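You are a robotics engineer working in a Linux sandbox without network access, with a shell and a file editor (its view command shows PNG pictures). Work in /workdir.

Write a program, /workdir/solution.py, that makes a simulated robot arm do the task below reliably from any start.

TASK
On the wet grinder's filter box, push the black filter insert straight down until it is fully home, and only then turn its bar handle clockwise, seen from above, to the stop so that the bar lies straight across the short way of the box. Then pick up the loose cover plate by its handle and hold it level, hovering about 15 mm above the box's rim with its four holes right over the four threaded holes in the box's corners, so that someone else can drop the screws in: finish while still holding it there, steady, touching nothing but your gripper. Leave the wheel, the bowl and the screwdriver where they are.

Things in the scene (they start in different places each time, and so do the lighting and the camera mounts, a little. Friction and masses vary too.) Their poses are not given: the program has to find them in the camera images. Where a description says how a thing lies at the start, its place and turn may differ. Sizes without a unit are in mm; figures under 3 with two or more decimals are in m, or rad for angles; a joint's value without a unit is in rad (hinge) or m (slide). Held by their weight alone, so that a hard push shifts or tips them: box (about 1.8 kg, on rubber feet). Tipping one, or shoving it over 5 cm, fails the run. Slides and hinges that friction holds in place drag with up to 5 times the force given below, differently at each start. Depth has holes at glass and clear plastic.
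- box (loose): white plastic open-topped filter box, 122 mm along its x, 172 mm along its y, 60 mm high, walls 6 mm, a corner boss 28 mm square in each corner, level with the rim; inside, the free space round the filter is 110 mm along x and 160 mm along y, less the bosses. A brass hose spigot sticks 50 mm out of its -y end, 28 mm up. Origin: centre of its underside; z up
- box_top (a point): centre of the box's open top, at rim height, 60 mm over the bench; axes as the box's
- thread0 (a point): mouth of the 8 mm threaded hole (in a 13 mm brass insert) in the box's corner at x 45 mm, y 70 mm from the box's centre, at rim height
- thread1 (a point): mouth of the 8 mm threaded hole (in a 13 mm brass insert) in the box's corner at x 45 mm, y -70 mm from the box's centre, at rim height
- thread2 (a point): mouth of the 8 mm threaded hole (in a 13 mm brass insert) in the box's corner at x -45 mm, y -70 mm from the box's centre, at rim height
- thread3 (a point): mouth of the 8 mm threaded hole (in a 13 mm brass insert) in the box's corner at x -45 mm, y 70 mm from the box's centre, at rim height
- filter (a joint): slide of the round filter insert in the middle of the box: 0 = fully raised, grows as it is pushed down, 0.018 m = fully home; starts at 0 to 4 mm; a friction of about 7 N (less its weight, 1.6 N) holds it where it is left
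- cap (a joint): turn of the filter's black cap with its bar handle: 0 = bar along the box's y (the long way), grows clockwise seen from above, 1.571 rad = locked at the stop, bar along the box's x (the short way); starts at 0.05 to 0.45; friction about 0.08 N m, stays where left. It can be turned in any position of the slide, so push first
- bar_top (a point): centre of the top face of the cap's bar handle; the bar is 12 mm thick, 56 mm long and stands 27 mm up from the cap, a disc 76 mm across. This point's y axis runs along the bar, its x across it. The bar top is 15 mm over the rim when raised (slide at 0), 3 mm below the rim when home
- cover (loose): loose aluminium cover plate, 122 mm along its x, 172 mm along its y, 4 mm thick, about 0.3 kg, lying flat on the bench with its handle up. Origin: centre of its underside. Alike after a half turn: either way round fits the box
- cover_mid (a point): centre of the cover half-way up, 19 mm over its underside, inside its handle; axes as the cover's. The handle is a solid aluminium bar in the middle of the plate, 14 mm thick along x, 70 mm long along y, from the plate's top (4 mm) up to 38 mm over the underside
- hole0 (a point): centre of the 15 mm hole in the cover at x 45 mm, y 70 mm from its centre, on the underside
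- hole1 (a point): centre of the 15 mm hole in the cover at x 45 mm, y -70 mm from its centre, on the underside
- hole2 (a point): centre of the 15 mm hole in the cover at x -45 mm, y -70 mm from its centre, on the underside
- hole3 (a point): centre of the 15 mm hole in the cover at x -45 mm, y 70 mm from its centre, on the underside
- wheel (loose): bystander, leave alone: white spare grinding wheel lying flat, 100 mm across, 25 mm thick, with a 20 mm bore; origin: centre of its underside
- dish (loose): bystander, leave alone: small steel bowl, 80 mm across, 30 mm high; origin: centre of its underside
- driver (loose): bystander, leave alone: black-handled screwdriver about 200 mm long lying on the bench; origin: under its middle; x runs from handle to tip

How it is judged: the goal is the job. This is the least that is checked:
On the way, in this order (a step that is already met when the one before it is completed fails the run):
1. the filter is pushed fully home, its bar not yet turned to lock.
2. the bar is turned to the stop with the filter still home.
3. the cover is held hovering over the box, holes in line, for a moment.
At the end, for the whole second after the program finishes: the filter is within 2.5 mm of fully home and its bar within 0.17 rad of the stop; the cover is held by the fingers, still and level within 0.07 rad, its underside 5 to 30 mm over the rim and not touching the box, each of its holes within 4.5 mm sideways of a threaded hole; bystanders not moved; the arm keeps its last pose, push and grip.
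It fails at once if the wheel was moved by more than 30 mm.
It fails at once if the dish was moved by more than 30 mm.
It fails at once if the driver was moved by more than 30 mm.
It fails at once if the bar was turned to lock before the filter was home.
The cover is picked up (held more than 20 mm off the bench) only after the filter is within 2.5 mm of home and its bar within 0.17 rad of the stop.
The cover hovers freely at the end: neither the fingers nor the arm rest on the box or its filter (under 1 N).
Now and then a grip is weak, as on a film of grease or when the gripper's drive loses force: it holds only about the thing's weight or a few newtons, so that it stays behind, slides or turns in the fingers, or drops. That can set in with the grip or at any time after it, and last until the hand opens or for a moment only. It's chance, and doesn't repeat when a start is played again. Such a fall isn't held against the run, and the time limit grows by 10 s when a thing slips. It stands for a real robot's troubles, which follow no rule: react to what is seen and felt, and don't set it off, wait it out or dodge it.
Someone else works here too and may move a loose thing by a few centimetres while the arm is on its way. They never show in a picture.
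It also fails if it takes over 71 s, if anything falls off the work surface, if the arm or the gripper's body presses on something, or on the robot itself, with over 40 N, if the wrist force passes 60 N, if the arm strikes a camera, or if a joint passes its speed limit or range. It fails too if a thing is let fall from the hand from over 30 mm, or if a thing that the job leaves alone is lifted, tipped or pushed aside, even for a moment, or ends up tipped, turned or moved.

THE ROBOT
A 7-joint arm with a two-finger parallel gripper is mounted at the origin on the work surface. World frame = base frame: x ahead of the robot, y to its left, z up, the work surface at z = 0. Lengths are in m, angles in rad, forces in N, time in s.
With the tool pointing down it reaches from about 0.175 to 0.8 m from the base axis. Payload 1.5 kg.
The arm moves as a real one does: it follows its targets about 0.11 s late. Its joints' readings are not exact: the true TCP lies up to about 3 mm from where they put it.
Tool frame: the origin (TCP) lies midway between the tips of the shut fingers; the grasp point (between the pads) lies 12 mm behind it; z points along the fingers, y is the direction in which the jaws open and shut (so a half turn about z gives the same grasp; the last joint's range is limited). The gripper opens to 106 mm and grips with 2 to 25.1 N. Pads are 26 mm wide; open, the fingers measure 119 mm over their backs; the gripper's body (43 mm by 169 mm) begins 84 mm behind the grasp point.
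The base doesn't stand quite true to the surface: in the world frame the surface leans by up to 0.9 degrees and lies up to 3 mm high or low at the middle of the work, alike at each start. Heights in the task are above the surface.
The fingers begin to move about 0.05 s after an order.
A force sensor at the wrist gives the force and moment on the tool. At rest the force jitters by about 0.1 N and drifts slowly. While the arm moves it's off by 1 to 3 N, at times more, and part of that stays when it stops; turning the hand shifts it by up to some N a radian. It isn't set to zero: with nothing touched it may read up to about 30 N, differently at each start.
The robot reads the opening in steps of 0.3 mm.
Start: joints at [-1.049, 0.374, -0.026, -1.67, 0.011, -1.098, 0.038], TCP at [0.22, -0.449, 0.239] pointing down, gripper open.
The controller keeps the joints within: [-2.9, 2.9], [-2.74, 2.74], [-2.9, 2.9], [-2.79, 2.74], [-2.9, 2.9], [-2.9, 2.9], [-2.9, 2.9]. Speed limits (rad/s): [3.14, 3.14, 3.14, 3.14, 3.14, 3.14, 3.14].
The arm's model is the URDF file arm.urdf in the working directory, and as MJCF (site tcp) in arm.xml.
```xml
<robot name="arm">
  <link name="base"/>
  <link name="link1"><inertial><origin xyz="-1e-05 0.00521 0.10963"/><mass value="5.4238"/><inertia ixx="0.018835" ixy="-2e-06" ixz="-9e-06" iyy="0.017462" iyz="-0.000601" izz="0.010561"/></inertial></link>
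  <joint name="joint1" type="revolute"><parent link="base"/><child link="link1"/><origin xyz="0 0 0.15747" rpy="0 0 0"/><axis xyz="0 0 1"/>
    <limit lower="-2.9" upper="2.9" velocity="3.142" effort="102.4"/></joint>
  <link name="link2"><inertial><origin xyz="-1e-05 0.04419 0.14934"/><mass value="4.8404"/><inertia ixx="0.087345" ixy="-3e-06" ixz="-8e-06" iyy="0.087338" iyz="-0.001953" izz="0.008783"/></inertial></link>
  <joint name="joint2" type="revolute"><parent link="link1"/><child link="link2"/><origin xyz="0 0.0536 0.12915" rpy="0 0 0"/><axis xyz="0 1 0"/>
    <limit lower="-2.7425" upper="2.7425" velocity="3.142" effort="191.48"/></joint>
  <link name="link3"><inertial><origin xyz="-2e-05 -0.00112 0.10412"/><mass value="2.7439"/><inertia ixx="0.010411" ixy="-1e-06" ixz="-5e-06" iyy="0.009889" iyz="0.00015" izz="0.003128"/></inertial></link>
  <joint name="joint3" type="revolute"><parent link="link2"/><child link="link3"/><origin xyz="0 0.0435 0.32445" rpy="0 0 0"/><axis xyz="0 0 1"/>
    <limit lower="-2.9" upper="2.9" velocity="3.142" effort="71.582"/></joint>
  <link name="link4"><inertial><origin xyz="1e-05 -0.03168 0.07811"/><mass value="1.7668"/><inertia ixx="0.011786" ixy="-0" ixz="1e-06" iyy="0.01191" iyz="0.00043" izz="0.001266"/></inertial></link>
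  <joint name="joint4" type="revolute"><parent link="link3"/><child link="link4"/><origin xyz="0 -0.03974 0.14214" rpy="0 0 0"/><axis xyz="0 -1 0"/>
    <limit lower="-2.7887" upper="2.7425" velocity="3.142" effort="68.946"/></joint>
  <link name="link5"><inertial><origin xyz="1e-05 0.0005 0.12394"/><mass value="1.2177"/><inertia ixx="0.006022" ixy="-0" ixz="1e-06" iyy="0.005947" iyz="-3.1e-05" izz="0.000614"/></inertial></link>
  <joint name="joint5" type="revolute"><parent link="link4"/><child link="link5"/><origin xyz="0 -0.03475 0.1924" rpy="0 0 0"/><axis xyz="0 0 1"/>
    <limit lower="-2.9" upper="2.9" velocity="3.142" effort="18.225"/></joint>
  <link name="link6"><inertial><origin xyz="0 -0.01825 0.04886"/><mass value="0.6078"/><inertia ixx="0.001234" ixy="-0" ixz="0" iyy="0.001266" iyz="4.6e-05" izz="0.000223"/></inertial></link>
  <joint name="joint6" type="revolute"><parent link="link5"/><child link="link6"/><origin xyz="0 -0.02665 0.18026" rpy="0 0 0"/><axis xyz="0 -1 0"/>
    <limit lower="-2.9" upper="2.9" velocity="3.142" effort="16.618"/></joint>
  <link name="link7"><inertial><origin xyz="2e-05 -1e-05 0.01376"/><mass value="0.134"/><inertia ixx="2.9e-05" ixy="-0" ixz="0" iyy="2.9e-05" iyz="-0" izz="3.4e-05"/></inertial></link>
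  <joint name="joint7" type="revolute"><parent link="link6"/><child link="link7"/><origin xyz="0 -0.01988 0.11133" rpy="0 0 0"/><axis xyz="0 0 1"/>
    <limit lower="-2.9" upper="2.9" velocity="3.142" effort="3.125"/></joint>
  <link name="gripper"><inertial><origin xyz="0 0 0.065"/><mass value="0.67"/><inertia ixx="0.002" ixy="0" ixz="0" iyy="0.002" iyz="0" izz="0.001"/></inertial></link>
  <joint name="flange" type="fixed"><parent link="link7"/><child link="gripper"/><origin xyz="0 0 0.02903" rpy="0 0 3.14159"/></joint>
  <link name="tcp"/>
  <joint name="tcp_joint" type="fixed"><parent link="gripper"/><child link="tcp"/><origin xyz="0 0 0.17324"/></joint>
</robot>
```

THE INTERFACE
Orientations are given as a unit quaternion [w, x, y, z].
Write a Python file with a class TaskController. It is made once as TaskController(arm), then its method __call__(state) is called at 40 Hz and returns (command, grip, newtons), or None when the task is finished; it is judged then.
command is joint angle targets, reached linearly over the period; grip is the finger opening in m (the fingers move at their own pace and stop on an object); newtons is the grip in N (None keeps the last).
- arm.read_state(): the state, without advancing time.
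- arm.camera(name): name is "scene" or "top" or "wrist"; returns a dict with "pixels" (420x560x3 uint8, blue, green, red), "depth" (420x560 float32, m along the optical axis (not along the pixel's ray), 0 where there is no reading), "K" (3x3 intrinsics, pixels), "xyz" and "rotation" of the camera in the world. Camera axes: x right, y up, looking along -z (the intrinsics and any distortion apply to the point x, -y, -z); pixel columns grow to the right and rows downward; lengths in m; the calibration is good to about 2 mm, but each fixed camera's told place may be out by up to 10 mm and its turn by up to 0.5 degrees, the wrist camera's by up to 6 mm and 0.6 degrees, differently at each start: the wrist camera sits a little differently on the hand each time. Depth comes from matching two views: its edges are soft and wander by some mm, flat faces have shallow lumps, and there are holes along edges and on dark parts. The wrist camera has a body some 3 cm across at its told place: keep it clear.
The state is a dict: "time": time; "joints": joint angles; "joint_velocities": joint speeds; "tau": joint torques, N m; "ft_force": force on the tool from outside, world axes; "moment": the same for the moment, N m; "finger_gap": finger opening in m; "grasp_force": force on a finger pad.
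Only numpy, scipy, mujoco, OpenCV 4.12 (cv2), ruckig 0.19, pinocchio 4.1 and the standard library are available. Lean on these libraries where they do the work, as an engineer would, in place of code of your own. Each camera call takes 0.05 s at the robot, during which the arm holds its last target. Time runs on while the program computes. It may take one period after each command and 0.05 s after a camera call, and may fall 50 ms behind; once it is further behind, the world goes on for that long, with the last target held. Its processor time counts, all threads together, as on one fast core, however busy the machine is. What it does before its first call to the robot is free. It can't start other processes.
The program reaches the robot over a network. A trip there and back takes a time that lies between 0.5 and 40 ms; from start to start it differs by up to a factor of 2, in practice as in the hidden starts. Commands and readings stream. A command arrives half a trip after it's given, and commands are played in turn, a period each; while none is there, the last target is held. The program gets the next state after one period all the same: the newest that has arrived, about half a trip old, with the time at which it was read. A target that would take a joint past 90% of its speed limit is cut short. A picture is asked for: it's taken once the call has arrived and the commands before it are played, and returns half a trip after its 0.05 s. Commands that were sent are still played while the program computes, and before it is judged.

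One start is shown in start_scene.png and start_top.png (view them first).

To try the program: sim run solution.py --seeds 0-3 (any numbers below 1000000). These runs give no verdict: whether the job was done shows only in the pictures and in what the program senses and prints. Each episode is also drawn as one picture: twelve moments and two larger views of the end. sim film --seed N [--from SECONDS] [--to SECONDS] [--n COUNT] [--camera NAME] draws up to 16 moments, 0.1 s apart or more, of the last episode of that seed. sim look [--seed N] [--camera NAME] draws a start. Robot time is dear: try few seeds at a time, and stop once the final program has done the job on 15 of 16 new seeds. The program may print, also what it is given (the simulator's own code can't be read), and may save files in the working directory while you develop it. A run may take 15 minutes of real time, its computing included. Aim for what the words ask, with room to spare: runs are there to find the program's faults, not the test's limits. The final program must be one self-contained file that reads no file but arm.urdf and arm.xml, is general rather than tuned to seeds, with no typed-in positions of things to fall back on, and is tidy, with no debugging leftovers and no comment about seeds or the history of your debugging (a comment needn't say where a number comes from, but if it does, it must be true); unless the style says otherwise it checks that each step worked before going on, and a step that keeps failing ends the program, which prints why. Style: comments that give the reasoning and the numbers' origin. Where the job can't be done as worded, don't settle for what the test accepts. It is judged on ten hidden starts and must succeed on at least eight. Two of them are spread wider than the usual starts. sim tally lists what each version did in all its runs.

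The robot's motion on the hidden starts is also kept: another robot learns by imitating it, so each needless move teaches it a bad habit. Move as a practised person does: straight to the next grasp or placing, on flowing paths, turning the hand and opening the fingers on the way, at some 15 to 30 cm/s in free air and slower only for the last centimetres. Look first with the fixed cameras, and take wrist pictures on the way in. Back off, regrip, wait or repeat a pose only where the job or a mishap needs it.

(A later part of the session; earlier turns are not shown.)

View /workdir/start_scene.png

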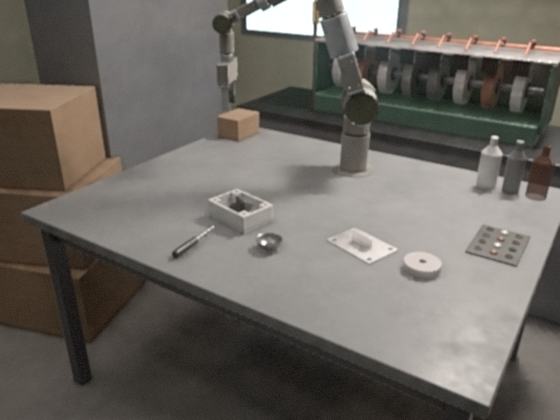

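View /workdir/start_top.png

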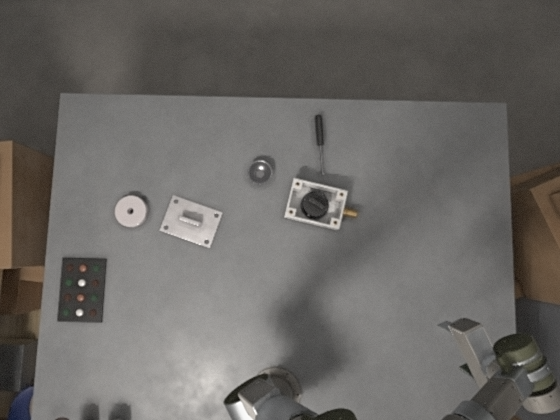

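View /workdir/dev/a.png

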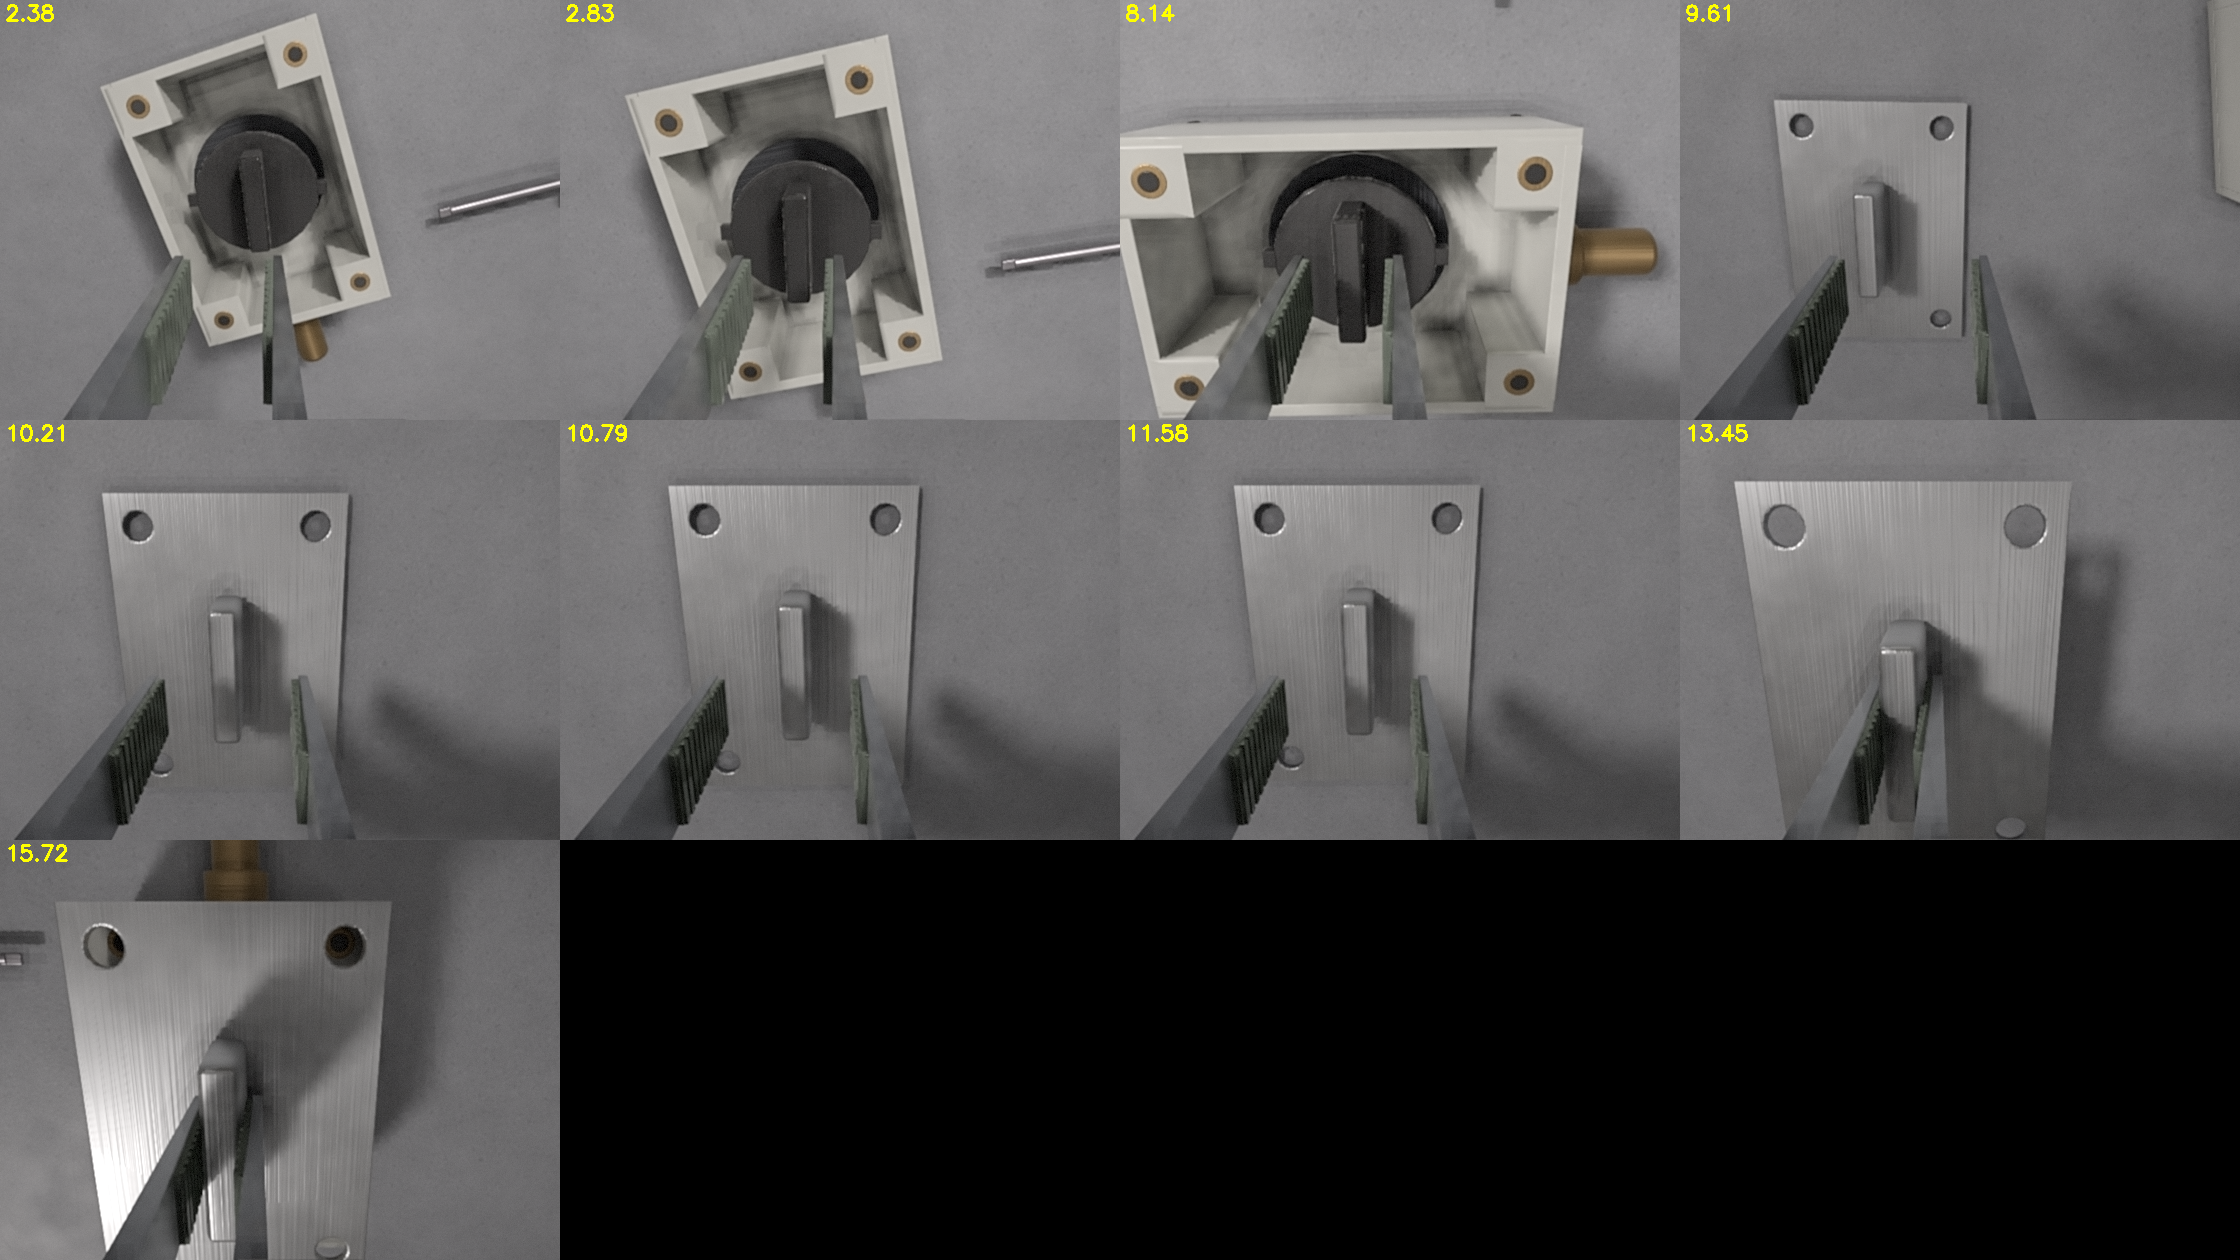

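```bash
cd /workdir; cat > dev/dbg.py <<'E'
import sys;sys.path.insert(0,'dev')
from off import *
import solution as S
ims=[]
orig=View.refine
def ref(v,edges,pose,slack,face=None):
    r=orig(v,edges,pose,slack,face);p,seen,found=r
    print('   refine',show(pose),show(p),seen.sum(),found.sum(),len(v.on_face(face,p)) if face is not None else '')
    im=cv2.resize(np.clip((v.image/255)**.7*280,0,255).astype('u1'),None,fx=2,fy=2);draw(v,im,edges[found],p,(0,255,0),2);draw(v,im,edges[seen&~found],p,(0,0,255),2);draw(v,im,edges[~seen&~found],p,(255,0,0),2);ims.append(im)
    return r
View.refine=ref
for a in sys.argv[1:]:
    n,t,what=a.split(':');pics,log,tm,m=pickle.load(open(f'dev/r{n}.pkl','rb'))
    p=min([p for p in pics if p['name']=='wrist'],key=lambda p:abs(p['st']['time']-float(t)))
    hand=told_pose(p)@inv(tm);v=View(p,hand@m,3);v.ignore_hand(hand,p['st']['finger_gap']);print(a)
    if what=='c': print(show(locate_cover(v,p['cover'])))
    if what=='b': print(show(locate_box(v,p['box'])))
    if what in'ht':
        c=locate_held_cover(v,hand@p['held']);print(show(c))
        if what=='t': ims.pop();print(show(locate_covered_box(v,p['box'],c)))
ims=ims[:6]
while len(ims)%2: ims.append(0*ims[0])
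cv2.imwrite('dev/a.png',np.vstack([np.hstack(ims[i:i+2]) for i in range(0,len(ims),2)]))
E
python3 dev/dbg.py 1:10.21:c 1:13.45:h 1:15.72:t 0:20:t
```

View /workdir/dev/a.png

```text
1:10.21:c
   refine [483.69 183.78   5.5   78.28   0.32  -0.59] [486.97 182.5    5.34  78.75   0.37  -0.69] 114 32 116
   refine [431.18 151.22   5.46  83.44   0.32  -0.59] [431.43 151.43   3.57  81.69  -1.27  -3.04] 119 5 105
   refine [483.69 183.78   5.6   78.28   0.34  -0.6 ] [486.82 182.59   5.48  78.65   0.4   -0.65] 114 35 117
   refine [432.06 150.11   5.55  83.44   0.34  -0.6 ] [431.24 151.51   3.63  81.59  -1.25  -3.02] 119 5 104
None
1:13.45:h
   refine [486.39 182.4   71.21  78.86   0.38  -0.47] [486.27 182.77  70.73  79.02   0.19  -0.28] 111 76 106
[486.27 182.77  70.73  79.02   0.19  -0.28]
1:15.72:t
   refine [ 539.42 -136.45   76.4     2.83    0.12   -0.65] [ 539.42 -136.41   75.89    2.76    0.54   -0.5 ] 111 85 105
[ 539.42 -136.41   75.89    2.76    0.54   -0.5 ]
   refine [ 538.5  -136.01    0.58    2.79    0.29   -0.47] [ 538.4  -136.36    0.58    2.67    0.29   -0.47] 44 41 
[ 538.4  -136.36    0.58    2.67    0.29   -0.47]
0:20:t
   refine [520.71 119.33  79.38 -22.69   0.65  -0.72] [520.77 119.29  79.13 -22.72   0.4   -0.64] 95 90 104
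[520.77 119.29  79.13 -22.72   0.4   -0.64]
   refine [519.97 120.21   3.96 -22.67   0.23  -0.51] [519.8  120.36   3.97 -22.74   0.23  -0.51] 42 29 
[519.8  120.36   3.97 -22.74   0.23  -0.51]
```

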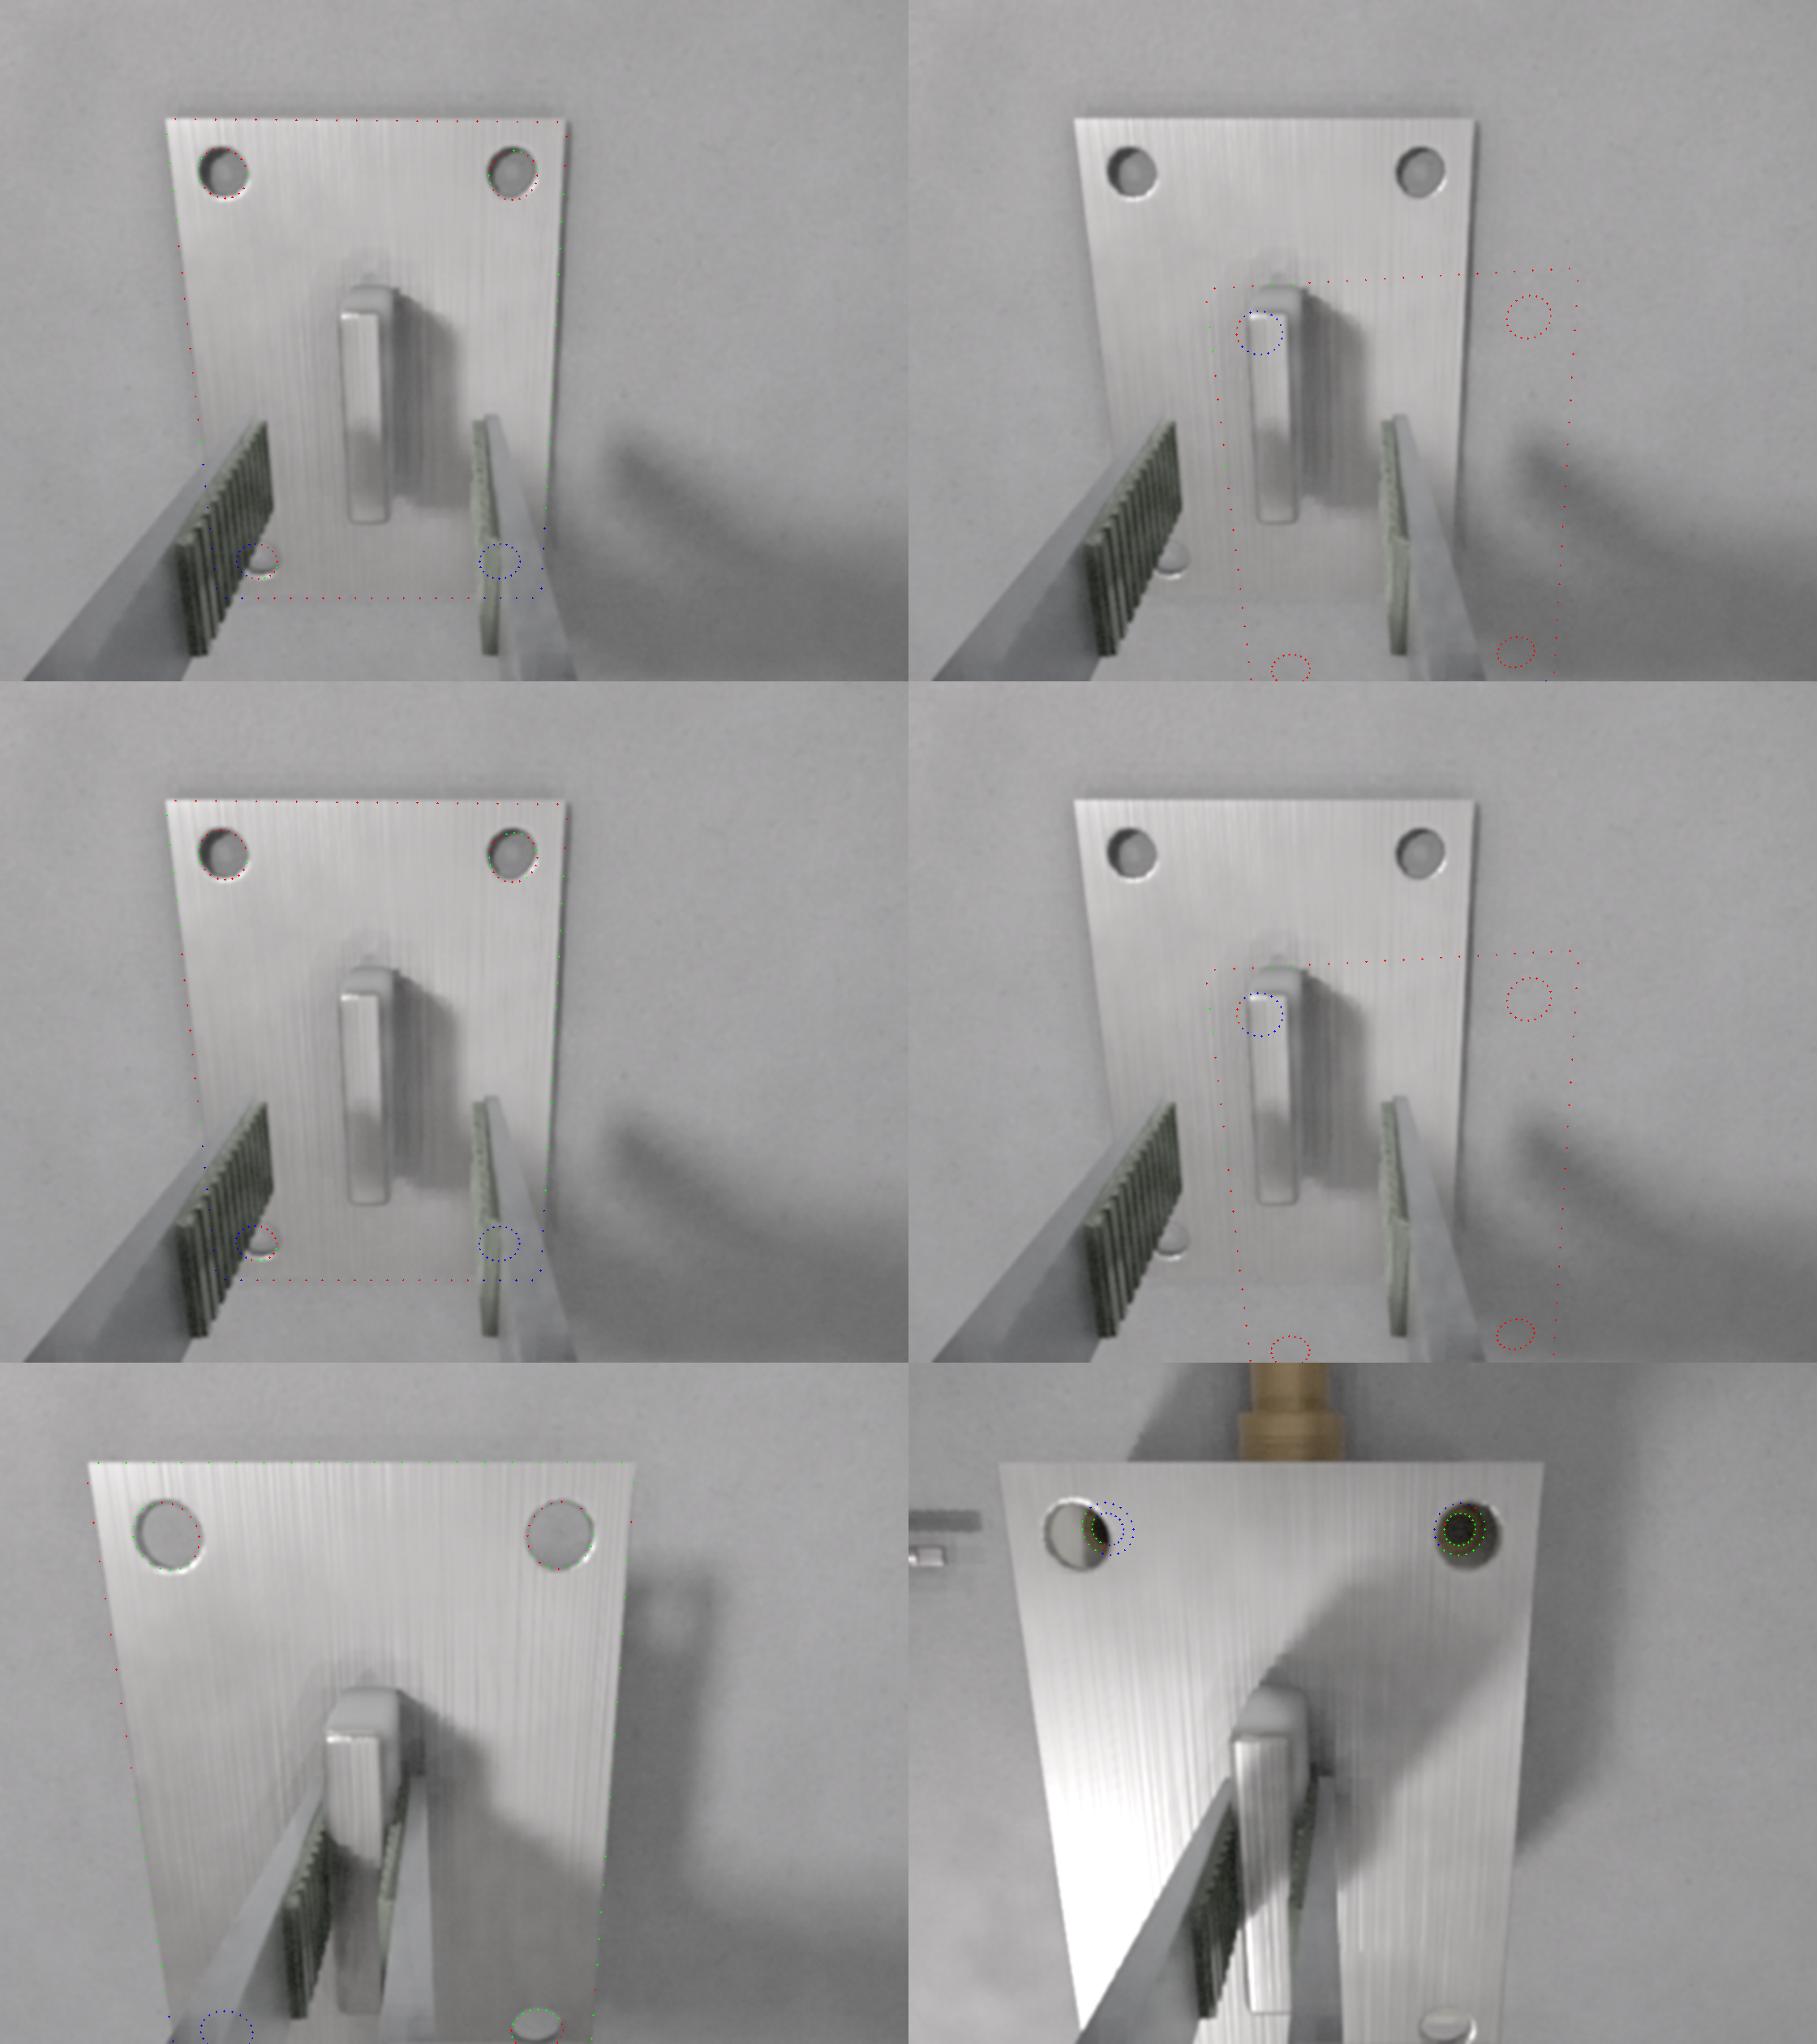

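```bash
cd /workdir; cat > dev/ed1.py <<'E'
s=open('solution.py').read()
def rep(a,b):
    global s
    assert s.count(a)==1,a
    s=s.replace(a,b)
def between(a,b,new):
    global s
    i=s.index(a);j=s.index(b,i) if b else len(s)
    s=s[:i]+new+s[j:]
rep("TRIES = 4","TRIES = 6")
between("    def across(self","    def search(self",'''    def across(self, edges, pose):
        """Edge points, the directions across them as seen, and a pixel's size at each."""
        points = apply(pose, edges[:, :3])
        normals = unit(np.cross(edges[:, 3:] @ pose[:3, :3].T, self.pose[:3, 3] - points))
        return points, normals, self.project(points)[1] / self.K[0, 0]

    def contrast(self, points, shifts, step):
        """The colour change over +-step at each point + shift, and whether that is in sight."""
        pixels, depth = self.project(points + shifts)
        step = self.project(points + step)[0] - self.project(points)[0]
        seen = cv2.remap(self.front, pixels, None, cv2.INTER_NEAREST) > depth - 0.008
        ahead, behind = (cv2.remap(self.image, pixels + side * step, None, cv2.INTER_LINEAR,
                                   borderMode=cv2.BORDER_REPLICATE) for side in (1, -1))
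        change = ahead - behind
        return np.sqrt(np.einsum("...k,...k", change, change) / 3) * seen, seen

''')
rep('''            moved = points + (shifts @ turned[:3, :3].T)[:, None]
            # The root keeps a few glaring edges from outvoting many plain ones.
            scores = np.sqrt(self.contrast(moved, 1.2 * pixel[:, None] * normals)[0]).sum(1)
''','''            strength = self.contrast(points, (shifts @ turned[:3, :3].T)[:, None],
                                     1.5 * pixel[:, None] * normals)[0]
            # The root keeps a few glaring edges from outvoting many plain ones.
            scores = np.sqrt(strength).sum(1)
''')
rep("for reach in (4, 2.5, 2, 2):","for reach in (5, 4, 3, 2, 2):       # pixels")
rep("self.contrast(points + offsets[:, None, None] * step, 0.75 * step)","self.contrast(points, offsets[:, None, None] * step, 0.75 * step)")
rep("0.6 * pixel[found]","0.35 * reach * pixel[found]")
rep("for _ in range(4):              # least","for _ in range(3):              # least")
rep("np.abs(offsets[peak]) <= 1)","np.abs(offsets[peak]) <= 1.25)")
between("# The relief search is good","def calibrate_mount","\n\n")
between("def measure(view","def facing",'''def measure(view, part, pose, reach):
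    """A part's exact pose in a wrist view, from a guess good to `reach` in x, y and yaw.

    None if the part is not there: a true fit finds most of the edges in
    sight, and a false one next to none.
    """
    shifts = grid(span(reach[0], 0.0013), span(reach[1], 0.0013), [0.0])
    pose = view.snap(part.edges[::2], pose, shifts, span(reach[2], 0.018))
    pose, seen, found = view.refine(part.edges, pose, FREE, part.face)
    fits = found.sum() > max(30, 0.35 * seen.sum()) and len(view.on_face(part.face, pose)) > 25
    return pose if fits else None


def measure_box(view, guess):
    return measure(view, BOX, guess, (0.005, 0.005, 0.07))


def measure_cover(view, guess):
    """The plate's plane comes first, as the cover may have slid or swung in the fingers."""
    local = apply(inv(guess), view.points)
    near = (outside(HALF, local[:, :2]) < -0.005) & (np.abs(local[:, 2]) < 0.03)
    plate = fit_plane(local[near], 0.0015, 0.35)
    if plate is None:
        return None
    pose = guess @ plate @ planar(*inv(plate)[:2, 3], z=-PLATE)
    return measure(view, COVER, pose, (0.004, 0.011, 0.07))


''')
between("def locate(view","def locate_covered_box",'''def locate(view, part, fit, guess, plane):
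    """A part's exact pose, if it lies on the plane within 9 cm of the guess."""
    for pose in [] if plane is None else view.search(part, plane, guess[:3, 3], 0.09, 2):
        pose = fit(view, facing(pose, guess))
        if pose is not None:
            return pose
    return None


def locate_box(view, guess):
    return locate(view, BOX, measure_box, guess, view.bench(0.0015))


def locate_cover(view, guess):
    bench = view.bench(0.0015)
    pose = locate(view, COVER, measure_cover, guess, bench)
    if pose is not None:
        return pose
    # After a fall it may lie on the box or lean on it: then it is the largest raised plane.
    points = view.points[np.linalg.norm(view.points[:, :2] - guess[:2, 3], axis=1) < 0.15]
    if bench is not None:
        points = points[apply(inv(bench), points)[:, 2] > 0.003]
    plate = fit_plane(points, 0.0015, 0.9)
    return None if plate is None else locate(view, COVER, measure_cover, guess, plate @ planar(z=-PLATE))


''')
between("def reachable_yaws","# ---------------------------------------------------------------- the job",'''def reachable_yaws(pose, limit=2.5):
    """The yaws that give this grasp; joint 7 ends at 2.9, and the rest is kept for corrections."""
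    yaws = yaw_of(pose) + np.pi * np.arange(-2, 3)
    return yaws[np.abs(wrist_angle(pose[:3, 3], yaws)) < limit]


def nearest(yaws, yaw):
    return min(yaws, key=lambda candidate: abs(candidate - yaw))


''')
rep("    nearest = np.argsort(np.linalg.norm(HOLES - apply(inv(guess), view.pose[:3, 3])[:2], axis=1))[:2]\n    edges, ring = edges[np.isin(ring, nearest)], ring[np.isin(ring, nearest)]",
    "    camera = apply(inv(guess), view.pose[:3, 3])\n    pair = np.argsort(np.linalg.norm(HOLES - camera[:2], axis=1))[:2]\n    edges, ring = edges[np.isin(ring, pair)], ring[np.isin(ring, pair)]")
rep("for k in nearest) and","for k in pair) and")
between("class TaskController",None,'''class TaskController:
    """Each step is a generator that yields once per control period."""

    def __init__(self, arm):
        self.arm, self.kinematics = arm, Kinematics()
        self.state = self.joints = self.path = self.opening = self.start = None
        self.told_mount = self.mount = None         # wrist camera on the hand: as told, as found
        self.box = self.cover = None
        self.bar_turn, self.bar_top = CAP_START, BAR_TOP_RAISED
        self.held = None                            # the cover's pose in the hand
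        self.rest = None                            # where the held cover can be put down
        self.job = self.run()

    def __call__(self, state):
        self.state = state
        try:
            next(self.job)
        except StopIteration:
            return None
        except GaveUp as reason:
            self.say(f"giving up: {reason}")
            return None
        self.joints = self.kinematics.inverse(hand_pose(self.path.advance()), self.joints)
        return self.joints, self.opening, GRIP

    def run(self):
        self.joints, self.opening = np.array(self.state["joints"]), self.state["finger_gap"]
        self.start = hand_coords(self.hand(), 0.0)
        self.path = Path(self.start)
        self.take_stock()
        yield from self.persist("locking the filter", self.lock_filter)
        yield from self.persist("holding the cover over the box", self.present_cover)

    def persist(self, name, step):
        for _ in range(TRIES):
            try:
                return (yield from step())
            except StepFailed as reason:
                self.say(f"{name}: {reason}")
                yield from self.brake()
        raise GaveUp(f"{name} failed {TRIES} times")

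    def say(self, text):
        print(f"{self.state['time']:5.1f} s  {text}")

    # ---- senses

    def hand(self):
        return self.kinematics.forward(self.state["joints"])

    def force(self):
        return np.array(self.state["ft_force"])

    def height_in_box(self):
        return apply(inv(self.box), self.hand()[:3, 3])[2]

    def firm_on(self, thickness):
        """Whether the pads lie flat on something this thick and squeeze it properly."""
        return (abs(self.state["finger_gap"] - thickness) < 0.002
                and self.state["grasp_force"] > 0.6 * GRIP)

    def top_view(self):
        shot = self.arm.camera("top")
        return View(shot, told_pose(shot), 1)

    def wrist_view(self):
        """A wrist picture, and the hand's pose at the moment it was taken."""
        shot = self.arm.camera("wrist")
        hand = told_pose(shot) @ inv(self.told_mount)
        view = View(shot, hand @ self.mount, 3)
        view.ignore_hand(hand, self.state["finger_gap"])
        return view, hand

    def take_stock(self):
        """Before moving, calibrate the wrist camera and find the box and the cover."""
        for _ in range(TRIES):
            if self.mount is None:
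                shot = self.arm.camera("wrist")
                self.told_mount = inv(self.hand()) @ told_pose(shot)
                self.mount = calibrate_mount(shot, self.hand(), self.state["finger_gap"])
            view = self.top_view()
            self.box, self.cover = survey(view, BOX), survey(view, COVER)
            missing = [name for name, pose in (("fingers", self.mount), ("box", self.box),
                                               ("cover", self.cover)) if pose is None]
            if not missing:
                return
        raise GaveUp(f"the cameras do not show the {' or the '.join(missing)}")

    def resurvey(self, part, last_known):
        """Get out of the top camera's way and let it look for a part that is lost."""
        yield from self.rise(0.15)
        yield from self.until(self.path.to(self.start, FAST))
        pose = survey(self.top_view(), part)
        return last_known if pose is None else pose

    # ---- moves

    def wait(self, seconds):
        for _ in range(round(seconds / PERIOD)):
            yield

    def until(self, stroke, time_left=0.0, checks=()):
        """Play on until a stroke has this much time left; what follows overlaps the rest of it."""
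        while stroke.time_left > time_left:
            for check in checks:
                check()
            yield

    def brake(self):
        """Come to rest along the path in 0.2 s."""
        for pace in np.linspace(1, 0, 9)[1:] if self.path.strokes else []:
            self.path.pace = pace
            yield
        self.path.cut()

    def bump_guard(self):
        """A check that stops the hand where it is, and fails the step, if it runs into something."""
        unloaded = self.force()

        def check():
            if np.linalg.norm(self.force() - unloaded) > BUMP:
                self.path = Path(self.coords(self.hand()))
                raise StepFailed("the hand ran into something")
        return check

    def coords(self, pose):
        return hand_coords(pose, self.path.goal[3])

    def grasp_coords(self, pose):
        """Hand coordinates for a grasp, whichever way round needs less turning."""
        coords = self.coords(pose)
        coords[3] = nearest(reachable_yaws(planar(*coords[:4]), 2.8), self.path.goal[3])
        return coords

    def rise(self, height=0.1):
        """Lift the fingertips to at least this height over the bench, clear of the box."""
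        climb = self.box[2, 3] + height - self.path.goal[2]
        if climb > 0:
            yield from self.until(self.path.by((0, 0, climb), FAST), 0.22)

    def approach(self, rough, yaw, look):
        """Fly to the pose `rough`, just over a grasp, steered by two wrist pictures on the way in.

        `look` takes a picture and returns that pose as measured, or None. The
        second picture comes late, in case someone has just moved the thing.
        Returns whether it was seen then.
        """
        over = hand_coords(rough, yaw)
        # From 125 mm up the wrist camera takes in the whole of a part that is some cm off.
        over[2:4] = max(over[2] + 0.04, self.box[2, 3] + 0.125), yaw
        flight = self.path.to(over, FAST)
        yield from self.until(flight, 0.3)
        descent = self.path.by((0, 0, rough[2, 3] - over[2]), 0.12)
        yield from self.until(flight, 0.15)
        measured = look()
        if measured is not None:
            yield from self.until(self.path.to(self.grasp_coords(measured), 0.15), 0.15)
        yield from self.until(descent, 0.15)
        measured = look()
        if measured is None:
            return False
        correction = self.grasp_coords(measured)
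        if np.linalg.norm(correction[:2] - self.path.goal[:2]) > 0.004:
            # It has been moved: get over it before going down.
            yield from self.until(self.path.to(correction, 0.15), 0.1)
        else:
            self.path.to(correction, 0.15)
        return True

    def grip(self, thickness, opening, name):
        """Close on something this thick; a feeble grip is opened and taken again."""
        for _ in range(3):
            self.opening = 0.0
            for _ in range(round(0.7 / PERIOD)):    # closing takes up to 0.3 s
                yield
                if self.firm_on(thickness):
                    return
            self.say(f"no firm grip on the {name}")
            yield from self.let_go(opening)
        raise StepFailed(f"the {name} cannot be gripped")

    def let_go(self, opening):
        self.opening = opening
        for _ in range(round(0.5 / PERIOD)):
            yield
            if self.state["finger_gap"] > opening - 0.012:
                return

    # ---- the filter

    def over_bar(self):
        return hand_on(self.box, BAR_TOP_RAISED + 0.02, -self.bar_turn)

    def look_at_box(self):
        view = self.wrist_view()[0]
        box = locate_box(view, self.box)
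        if box is None:
            return None
        self.box = box
        self.bar_turn, self.bar_top = measure_bar(view, box) or (self.bar_turn, self.bar_top)
        return self.over_bar()

    def lock_filter(self):
        self.opening = BAR_OPENING
        yield from self.rise()
        # Joint 7 needs room for the turn that follows.
        yaws = [yaw for yaw in reachable_yaws(self.over_bar())
                if wrist_angle(self.box[:3, 3], yaw - LOCK + self.bar_turn) < 2.5]
        if not (yield from self.approach(self.over_bar(), nearest(yaws, self.path.goal[3]),
                                         self.look_at_box)):
            self.box = yield from self.resurvey(BOX, self.box)
            raise StepFailed("the wrist camera did not find the box")
        yield from self.push_home()
        yield from self.turn_to_stop()
        yield from self.let_go(BAR_OPENING)
        yield from self.rise()
        # One look on the way out confirms what was felt, and shows if the box has shifted.
        self.look_at_box()
        found = f"bar at {self.bar_turn:.2f} rad, {(RIM - self.bar_top) * 1000:.1f} mm below the rim"
        if self.bar_turn < LOCK - 0.1 or self.bar_top > BAR_TOP_HOME + 0.002:
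            raise StepFailed(found)
        self.say(f"filter home and locked: {found}")

    def push_home(self):
        """Straddle the bar and press the cap down with the fingertips, which cannot slip."""
        up = self.box[:3, 2]

        def down_to(height, speed):
            return self.path.by(up * (height - apply(inv(self.box), self.path.goal[:3])[2]), speed)

        cap = self.bar_top - BAR_HEIGHT
        yield from self.until(down_to(cap + 0.003, 0.1), 0.2, [self.bump_guard()])
        unloaded, drag, creep = self.force(), [], None
        stroke = down_to(CAP_HOME, 0.035)
        while True:
            yield
            push, left = (self.force() - unloaded) @ up, self.height_in_box() - CAP_HOME
            if 0.003 < left < 0.010:
                drag.append(push)
            # The slide drags with 5 to 34 N, so its end shows as a rise above the drag felt.
            if push > 45 or (left < 0.003 and push > np.median(drag or [0]) + 6):
                break
            if creep is None and stroke.time_left < 0.1:
                # The arm gives about 1 mm per 4.5 N and lags 0.2 s: at this speed the
                # force overshoots by some 10 N at most, and the wrist's limit is 60 N.
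                creep = down_to(CAP_HOME - 0.02, 0.012)
            if left < -0.006 or not self.path.strokes:
                raise StepFailed("the fingers met no stop")
        self.path.cut()
        # Take the load off, so that the fingertips can slide in to the bar.
        yield from self.until(down_to(self.height_in_box(), 0.04), 0.05)
        if left > 0.003:
            raise StepFailed(f"the filter sticks {left * 1000:.0f} mm short of home")
        self.bar_top = BAR_TOP_HOME
        self.say(f"filter pushed home against {np.median(drag or [0]):.0f} N")

    def turn_to_stop(self):
        """Turn the bar clockwise until the stop is felt, regripping if it pries the fingers apart."""
        up, stop = self.box[:3, 2], self.path.goal[3] - (LOCK - self.bar_turn)

        def turn_to(yaw, speed):
            goal = self.path.goal.copy()
            goal[3] = yaw
            return self.path.to(goal, speed * Stroke.LEVER)

        for _ in range(3):
            yield from self.grip(BAR_THICKNESS, BAR_OPENING, "bar")
            unloaded, drag, creep = np.array(self.state["moment"]), [], None
            stroke = turn_to(stop, 1.4)
            while self.state["finger_gap"] < BAR_THICKNESS + 0.002:
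                yield
                torque = (self.state["moment"] - unloaded) @ up
                left = self.coords(self.hand())[3] - stop
                if 0.05 < left < 0.5:
                    drag.append(torque)
                # The cap drags with up to 0.4 N m; a little more than that does not twist the box.
                if left < 0.05 and (torque > np.median(drag or [0.4]) + 0.12 or not self.path.strokes):
                    self.path.cut()
                    self.bar_turn = LOCK
                    return
                if not self.path.strokes:
                    raise StepFailed("the bar does not turn")
                if creep is None and stroke.time_left < 0.1:
                    creep = turn_to(stop - 0.08, 0.15)
            self.say("the bar turns in the fingers")
            yield from self.brake()
            yield from self.let_go(BAR_OPENING)
        raise StepFailed("the fingers do not hold the bar")

    # ---- the cover

    def present_cover(self):
        if self.held is None:
            at_handle = False
        elif self.holds_something():
            at_handle = yield from self.set_down()
        else:
            at_handle = yield from self.follow_fall()
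        if not at_handle:
            yield from self.reach_handle()
        grasp = self.grasp_coords(hand_on(self.cover, GRASP_HEIGHT))
        yield from self.until(self.path.to(grasp, 0.1), 0.05, [self.bump_guard()])
        yield from self.grip(2 * HANDLE_HALF[0], HANDLE_OPENING, "handle")
        self.held, self.rest = inv(self.hand()) @ self.cover, self.cover
        yield from self.lift_cover()
        yield from self.carry_cover()
        yield from self.line_up()

    def over_handle(self):
        return hand_on(self.cover, HANDLE_TOP + 0.025)

    def look_at_cover(self):
        cover = locate_cover(self.wrist_view()[0], self.cover)
        if cover is None:
            return None
        self.cover = cover
        return self.over_handle()

    def reach_handle(self):
        def turning(yaw):
            """All the hand has to turn with this grasp: to the cover, and on to the box."""
            return abs(yaw - self.path.goal[3]) + abs(nearest(reachable_yaws(hand_on(self.box, 0)), yaw) - yaw)

        self.opening = HANDLE_OPENING
        yaw = min(reachable_yaws(self.over_handle()), key=turning)
        if not (yield from self.approach(self.over_handle(), yaw, self.look_at_cover)):
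            self.cover = yield from self.resurvey(COVER, self.cover)
            raise StepFailed("the wrist camera did not find the cover")

    def holds_something(self):
        return self.state["finger_gap"] > HANDLE_HALF[0]

    def drop_guard(self):
        if not self.holds_something():
            raise StepFailed("the cover has left the fingers")
        self.cover = self.hand() @ self.held

    def holding_at(self, cover):
        return self.coords(cover @ inv(self.held))

    def over_box(self, height):
        return self.box @ planar(z=RIM + height)

    def look_at_held(self, allowed):
        """Measure the cover in the hand; fail if a hole has moved more than `allowed` there."""
        self.drop_guard()
        view, hand = self.wrist_view()
        cover = measure_cover(view, hand @ self.held)
        if cover is None:
            raise StepFailed("the cover is not where it was in the hand")
        moved = np.linalg.norm(hole_misses(cover, hand @ self.held), axis=1).max()
        self.held, self.cover = inv(hand) @ cover, cover
        if moved > allowed:
            raise StepFailed(f"the cover has slipped by {moved * 1000:.1f} mm")
        if not self.firm_on(2 * HANDLE_HALF[0]):
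            raise StepFailed("the grip has gone weak")
        return view

    def beside_box(self):
        """Whether the cover has further to go than a nudge."""
        return np.abs(hole_misses(facing(self.cover, self.box), self.box)[:, :2]).max() > 0.02

    def lift_cover(self):
        corners = apply(self.cover, outline(0)[:, :3])
        clear = self.box[2, 3] + RIM + (CARRY if self.beside_box() else HOVER)
        lift = self.path.by((0, 0, clear - corners[:, 2].min()), 0.25)
        yield from self.until(lift, 0.2, [self.drop_guard])
        # Closing the fingers centres and squares the cover, by up to about 1.5 mm at a hole.
        self.look_at_held(0.003)

    def carry_cover(self):
        yaw = nearest(reachable_yaws(hand_on(self.box, 0), 2.7), self.path.goal[3])
        if np.cos(self.holding_at(self.box)[3] - yaw) < 0:
            self.box = self.box @ planar(yaw=np.pi)
        checks = [self.drop_guard, self.bump_guard()]
        if self.beside_box():
            goal = hand_coords(self.over_box(CARRY) @ inv(self.held), yaw)
            yield from self.until(self.path.to(goal, 0.25), 0.35, checks)
        self.rest = self.over_box(0)
        hover = hand_coords(self.over_box(HOVER) @ inv(self.held), yaw)
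        yield from self.until(self.path.to(hover, 0.06), 0.0, checks)

    def line_up(self):
        """Check the holes against the inserts under them, and correct if they are off."""
        for _ in range(TRIES):
            yield from self.wait(0.2)       # the arm's lag
            view = self.look_at_held(0.0015)
            box = locate_covered_box(view, self.box, self.cover)
            if box is None:
                yield from self.refind_box()
                yield from self.carry_cover()
                continue
            self.box = box
            misses = hole_misses(self.cover, self.over_box(HOVER))
            sideways = np.linalg.norm(misses[:, :2], axis=1).max()
            # A third of the 4.5 mm allowed leaves the rest for the measurement's own error.
            if sideways < 0.0015 and np.abs(misses[:, 2]).max() < 0.003:
                self.say(f"cover held {(HOVER + misses[:, 2].mean()) * 1000:.1f} mm over the rim, "
                         f"holes within {sideways * 1000:.1f} mm")
                return
            yield from self.until(self.path.to(self.holding_at(self.over_box(HOVER)), 0.05), 0.0,
                                  [self.drop_guard])
        raise GaveUp("the cover's holes do not come into line with the threaded holes")

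    def refind_box(self):
        """The cover hides the box, so hold it up and aside, on the side away from the camera."""
        self.say("no inserts show through the holes: looking for the box")
        aside = self.box[:3, 2] * 0.07 - self.hand()[:3, 1] * 0.12
        yield from self.until(self.path.by(aside, 0.25), 0.0, [self.drop_guard])
        box = locate_box(self.look_at_held(0.0015), self.box)
        if box is not None:
            self.box = box

    def set_down(self):
        """Put down a cover that is badly held and open; True if it then lies between the fingers."""
        goal = hand_coords(self.rest @ inv(self.held), self.path.goal[3])
        above = np.r_[goal[:2], max(self.path.goal[2], goal[2]), goal[3:]]
        yield from self.until(self.path.to(above, 0.25), 0.15, [self.drop_guard])
        # It may hang lower than it was last seen, so the last 2 cm are slow and end on contact.
        unloaded = self.force()
        yield from self.until(self.path.by((0, 0, min(goal[2] + 0.02 - above[2], 0)), 0.15), 0.15,
                              [self.drop_guard])
        lowering = self.path.to(goal, 0.04)
        while lowering.time_left > 0 and self.force()[2] - unloaded[2] < 8:
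            self.drop_guard()
            yield
        if lowering.time_left > 0:
            self.path = Path(self.coords(self.hand()))
        yield from self.let_go(HANDLE_OPENING)
        self.held, self.cover = None, facing(self.rest, self.cover)
        cover = measure_cover(self.wrist_view()[0], self.cover)
        if cover is None:
            yield from self.rise(0.15)
            return False
        self.cover = cover
        return True

    def follow_fall(self):
        """Look down where the cover fell; True once the hand is over its handle again."""
        self.held, self.opening = None, HANDLE_OPENING
        lookout = self.path.goal.copy()
        lookout[:3] = *self.cover[:2, 3], lookout[2] + 0.04
        yield from self.until(self.path.to(lookout, 0.15))
        for _ in range(2):
            measured = self.look_at_cover()
            if measured is not None:
                yield from self.until(self.path.to(self.grasp_coords(measured), 0.15), 0.15)
                return self.look_at_cover() is not None
            yield from self.until(self.path.by((0, 0, 0.08), 0.25))
        self.cover = yield from self.resurvey(COVER, self.cover)
        return False
''')
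rep("BUMP = 12.0 ","FAST = 0.3                      # m/s in free air\nBUMP = 12.0 ")
open('solution.py','w').write(s)
E
python3 dev/ed1.py; sed -i 's/locate_held_cover/measure_cover/' dev/dbg.py; export OMP_NUM_THREADS=1 OPENBLAS_NUM_THREADS=1; python3 dev/dbg.py 1:10.21:c 1:13.45:h 1:15.72:t 0:20:t; python3 dev/off.py | cut -c1-220; bash dev/go.sh 6-9
```

```text
1:10.21:c
   refine [487.38 182.81   5.53  78.97   0.31  -0.65] [487.49 182.37   5.32  79.02   0.43  -0.4 ] 113 84 117
[487.49 182.37   5.32  79.02   0.43  -0.4 ]
1:13.45:h
   refine [486.39 182.4   71.22  78.86   0.34  -0.41] [486.26 182.74  70.87  79.03   0.34  -0.25] 111 79 105
[486.26 182.74  70.87  79.03   0.34  -0.25]
1:15.72:t
   refine [ 539.42 -136.44   76.36    2.83    0.18   -0.61] [ 539.36 -136.41   75.93    2.75    0.43   -0.53] 111 91 105
[ 539.36 -136.41   75.93    2.75    0.43   -0.53]
   refine [ 538.5  -136.01    0.58    2.79    0.29   -0.47] [ 538.41 -136.37    0.58    2.67    0.29   -0.47] 44 41 
[ 538.41 -136.37    0.58    2.67    0.29   -0.47]
0:20:t
   refine [520.71 119.33  79.4  -22.69   0.56  -0.73] [520.81 119.26  79.16 -22.71   0.49  -0.67] 95 91 104
[520.81 119.26  79.16 -22.71   0.49  -0.67]
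   refine [519.97 120.21   3.96 -22.67   0.23  -0.51] [519.8  120.36   3.97 -22.75   0.23  -0.51] 42 29 
[519.8  120.36   3.97 -22.75   0.23  -0.51]
[-1.7  -1.47  1.84] [ 537.24 -142.45    7.67    4.35    0.52   -0.43] [499.56 153.36  10.23  79.52   0.52  -0.43] 0.018562257999999998 0.15077155299999995
[ 1.85 -3.14  1.23] [579.81 206.1    5.86 -25.27   0.56  -0.87] [521.23 -34.67   2.79  16.49   0.56  -0.87] 0.016741985999999986 0.14597971399999998
[ 3.41 -1.85 -1.33] [537.5  149.98   4.45 -21.1    0.28  -0.8 ] [ 625.93 -123.24    0.19  -70.74    0.28   -0.8 ] 0.015207944000000029 0.14430573199999996
[1.08 3.37 0.21] [518.87 -76.11  -5.48  23.07   0.57  -1.16] [562.25 240.98   0.54 -85.96   0.57  -1.16] 0.015346192999999952 0.14855712900000007
[-5.31 -2.18 -3.31] [ 473.47 -205.52    3.05  -11.48    0.48   -0.73] [477.68 301.2    9.49 -58.4    0.48  -0.73] 0.01702541600000007 0.13487844800000004
[-2.18 -0.61 -5.49] [513.69 121.57  -7.13 -22.28   0.64  -0.79] [ 515.14 -191.88  -11.47  -32.36    0.64   -0.79] 0.016493754999999943 0.14084595700000002
top [ 537.24 -142.45    7.67    4.35    0.52   -0.43] [499.56 153.36  10.23  79.52   0.52  -0.43]
moving None None None [ 3.15 31.6  21.82]
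moving [ 539.04 -137.1     1.47    3.97    0.3    -0.64] (np.float64(0.21377721909123704), np.float64(0.07471363836379669)) None [ 2.75 32.27 22.93]
box [ 538.9  -136.57    1.63    4.      0.26   -0.82] (np.float64(0.21574076125563701), np.float64(0.07435001729543893)) None [ 2.67 31.73 23.13]
boxlow [ 538.88 -136.55    1.04    4.03    0.2    -0.67] (np.float64(0.21129392449237283), np.float64(0.0746276944594359)) None [ 2.8  32.58 22.35]
moving [ 538.9  -135.09    2.55    4.21    0.18   -0.57] (np.float64(0.4662325086888388), np.float64(0.07364633133448507)) [488.39 180.93   5.39  79.13   0.25  -0.46] [ 2.45 30.86 34.83]
moving None None [488.1  181.2    5.35  79.16  -0.05  -0.18] [ 2.56 22.59 35.65]
cover None None [487.83 181.49   5.58  79.21   0.29  -0.4 ] [ 2.51 22.59 36.92]
coverlow None None [487.67 181.86   5.08  79.15   0.26  -0.37] [ 2.7  22.52 37.52]
top [513.69 121.57  -7.13 -22.28   0.64  -0.79] [ 515.14 -191.88  -11.47  -32.36    0.64   -0.79]
moving None None [ 525.11 -193.08    1.21  -31.79    0.48   -1.  ] [ 2.66 22.29 34.57]
moving [521.3  119.92   4.69 -21.71   0.45  -0.77] (np.float64(0.42461558649538667), np.float64(0.07259101377772084)) [ 525.2  -191.75    0.89  -31.78    0.36   -0.79] [ 2.59 31.23 34.34]
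box [521.34 120.09   4.66 -21.62   0.21  -0.62] (np.float64(0.4311879576721518), np.float64(0.0728440254881154)) None [ 2.51 31.81 46.72]
boxlow [521.11 120.25   4.33 -21.61   0.31  -0.69] (np.float64(0.40670745196259794), np.float64(0.0727212195935113)) None [ 2.61 32.34 45.45]
moving None None [ 525.14 -193.09    0.77  -31.8     0.72   -0.98] [ 2.71 22.23 35.1 ]
moving None None [ 525.11 -193.66    0.45  -31.78    0.29   -0.74] [ 2.64 21.64 35.96]
cover None None [ 525.08 -193.89    0.34  -31.81    0.41   -0.69] [ 2.76 22.45 36.76]
coverlow None None [ 525.19 -193.71   -0.03  -31.76    0.44   -0.71] [ 2.78 22.8  36.28]
top [537.5  149.98   4.45 -21.1    0.28  -0.8 ] [ 625.93 -123.24    0.19  -70.74    0.28   -0.8 ]
moving None None None [ 2.87 23.11 23.77]
moving None None [ 619.02 -125.96   -0.13  -70.8     0.43   -0.6 ] [ 2.79 22.92 34.62]
box None None [ 618.93 -126.67   -0.17  -70.93    0.03   -0.46] [ 2.52 22.03 35.19]
boxlow None None None [ 2.55 22.61 71.85]
moving None None [ 635.67 -135.72   -0.73  -71.15    0.04   -0.34] [ 2.85 22.94 35.8 ]
moving None None [ 635.53 -135.46   -0.93  -71.13    0.31   -0.42] [ 2.82 22.24 34.59]
cover None None [ 635.12 -135.36   -1.07  -70.98    0.48   -0.33] [ 2.67 22.34 34.49]
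coverlow None None [ 635.04 -134.93   -1.05  -71.01    0.38   -0.45] [ 2.57 22.99 36.89]
seed 6: ran (16.93 s, 0.12 s of it while the program computed)
  peaks (forces smoothed over 0.04 s; joint_speed as a share of its limit): {'wrist_N': 26.38, 'joint_speed': 0.45}
  printed:
      5.5 s  filter pushed home against 11 N
      8.4 s  filter home and locked: bar at 1.57 rad, 3.4 mm below the rim
     15.5 s  cover held 15.4 mm over the rim, holes within 0.7 mm
    log 3
seed 7: ran (16.18 s, 0.12 s of it while the program computed)
  peaks (forces smoothed over 0.04 s; joint_speed as a share of its limit): {'wrist_N': 25.19, 'joint_speed': 0.45}
  printed:
      4.7 s  filter pushed home against 11 N
      7.5 s  filter home and locked: bar at 1.57 rad, 3.0 mm below the rim
     14.8 s  cover held 15.6 mm over the rim, holes within 0.9 mm
    log 2
seed 8: ran (17.21 s, 0.12 s of it while the program computed)
  peaks (forces smoothed over 0.04 s; joint_speed as a share of its limit): {'wrist_N': 23.69, 'joint_speed': 0.45}; upsets: ['cover was moved 16 mm at 10.1 s']
  printed:
      5.8 s  filter pushed home against 12 N
      8.5 s  filter home and locked: bar at 1.61 rad, 2.9 mm below the rim
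     15.8 s  cover held 15.6 mm over the rim, holes within 0.7 mm
    log 4
seed 9: ran (33.59 s, 0.12 s of it while the program computed)
  peaks (forces smoothed over 0.04 s; joint_speed as a share of its limit): {'wrist_N': 24.45, 'joint_speed': 0.45}; upsets: ['cover was moved 22 mm at 8.9 s']
  printed:
      4.2 s  filter pushed home against 11 N
      6.9 s  filter home and locked: bar at 1.61 rad, 3.9 mm below the rim
     14.8 s  holding the cover over the box: the cover has slipped by 5.8 mm
     17.1 s  no inserts show through the holes: looking for the box
     19.7 s  no inserts show through the holes: looking for the box
     22.3 s  no inserts show through the holes: looking for the box
     24.8 s  no inserts show through the holes: looking for the box
     27.4 s  no inserts show through the holes: looking for the box
     29.9 s  no inserts show through the holes: looking for the box
     32.3 s  giving up: the cover's holes do not come into line with the threaded holes
    log 5
seed 6 drawn, picture: /workdir/pics/film_15_6.png
seed 7 drawn, picture: /workdir/pics/film_15_7.png
seed 8 drawn, picture: /workdir/pics/film_15_8.png
seed 9 drawn, picture: /workdir/pics/film_15_9.png
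4 run
```

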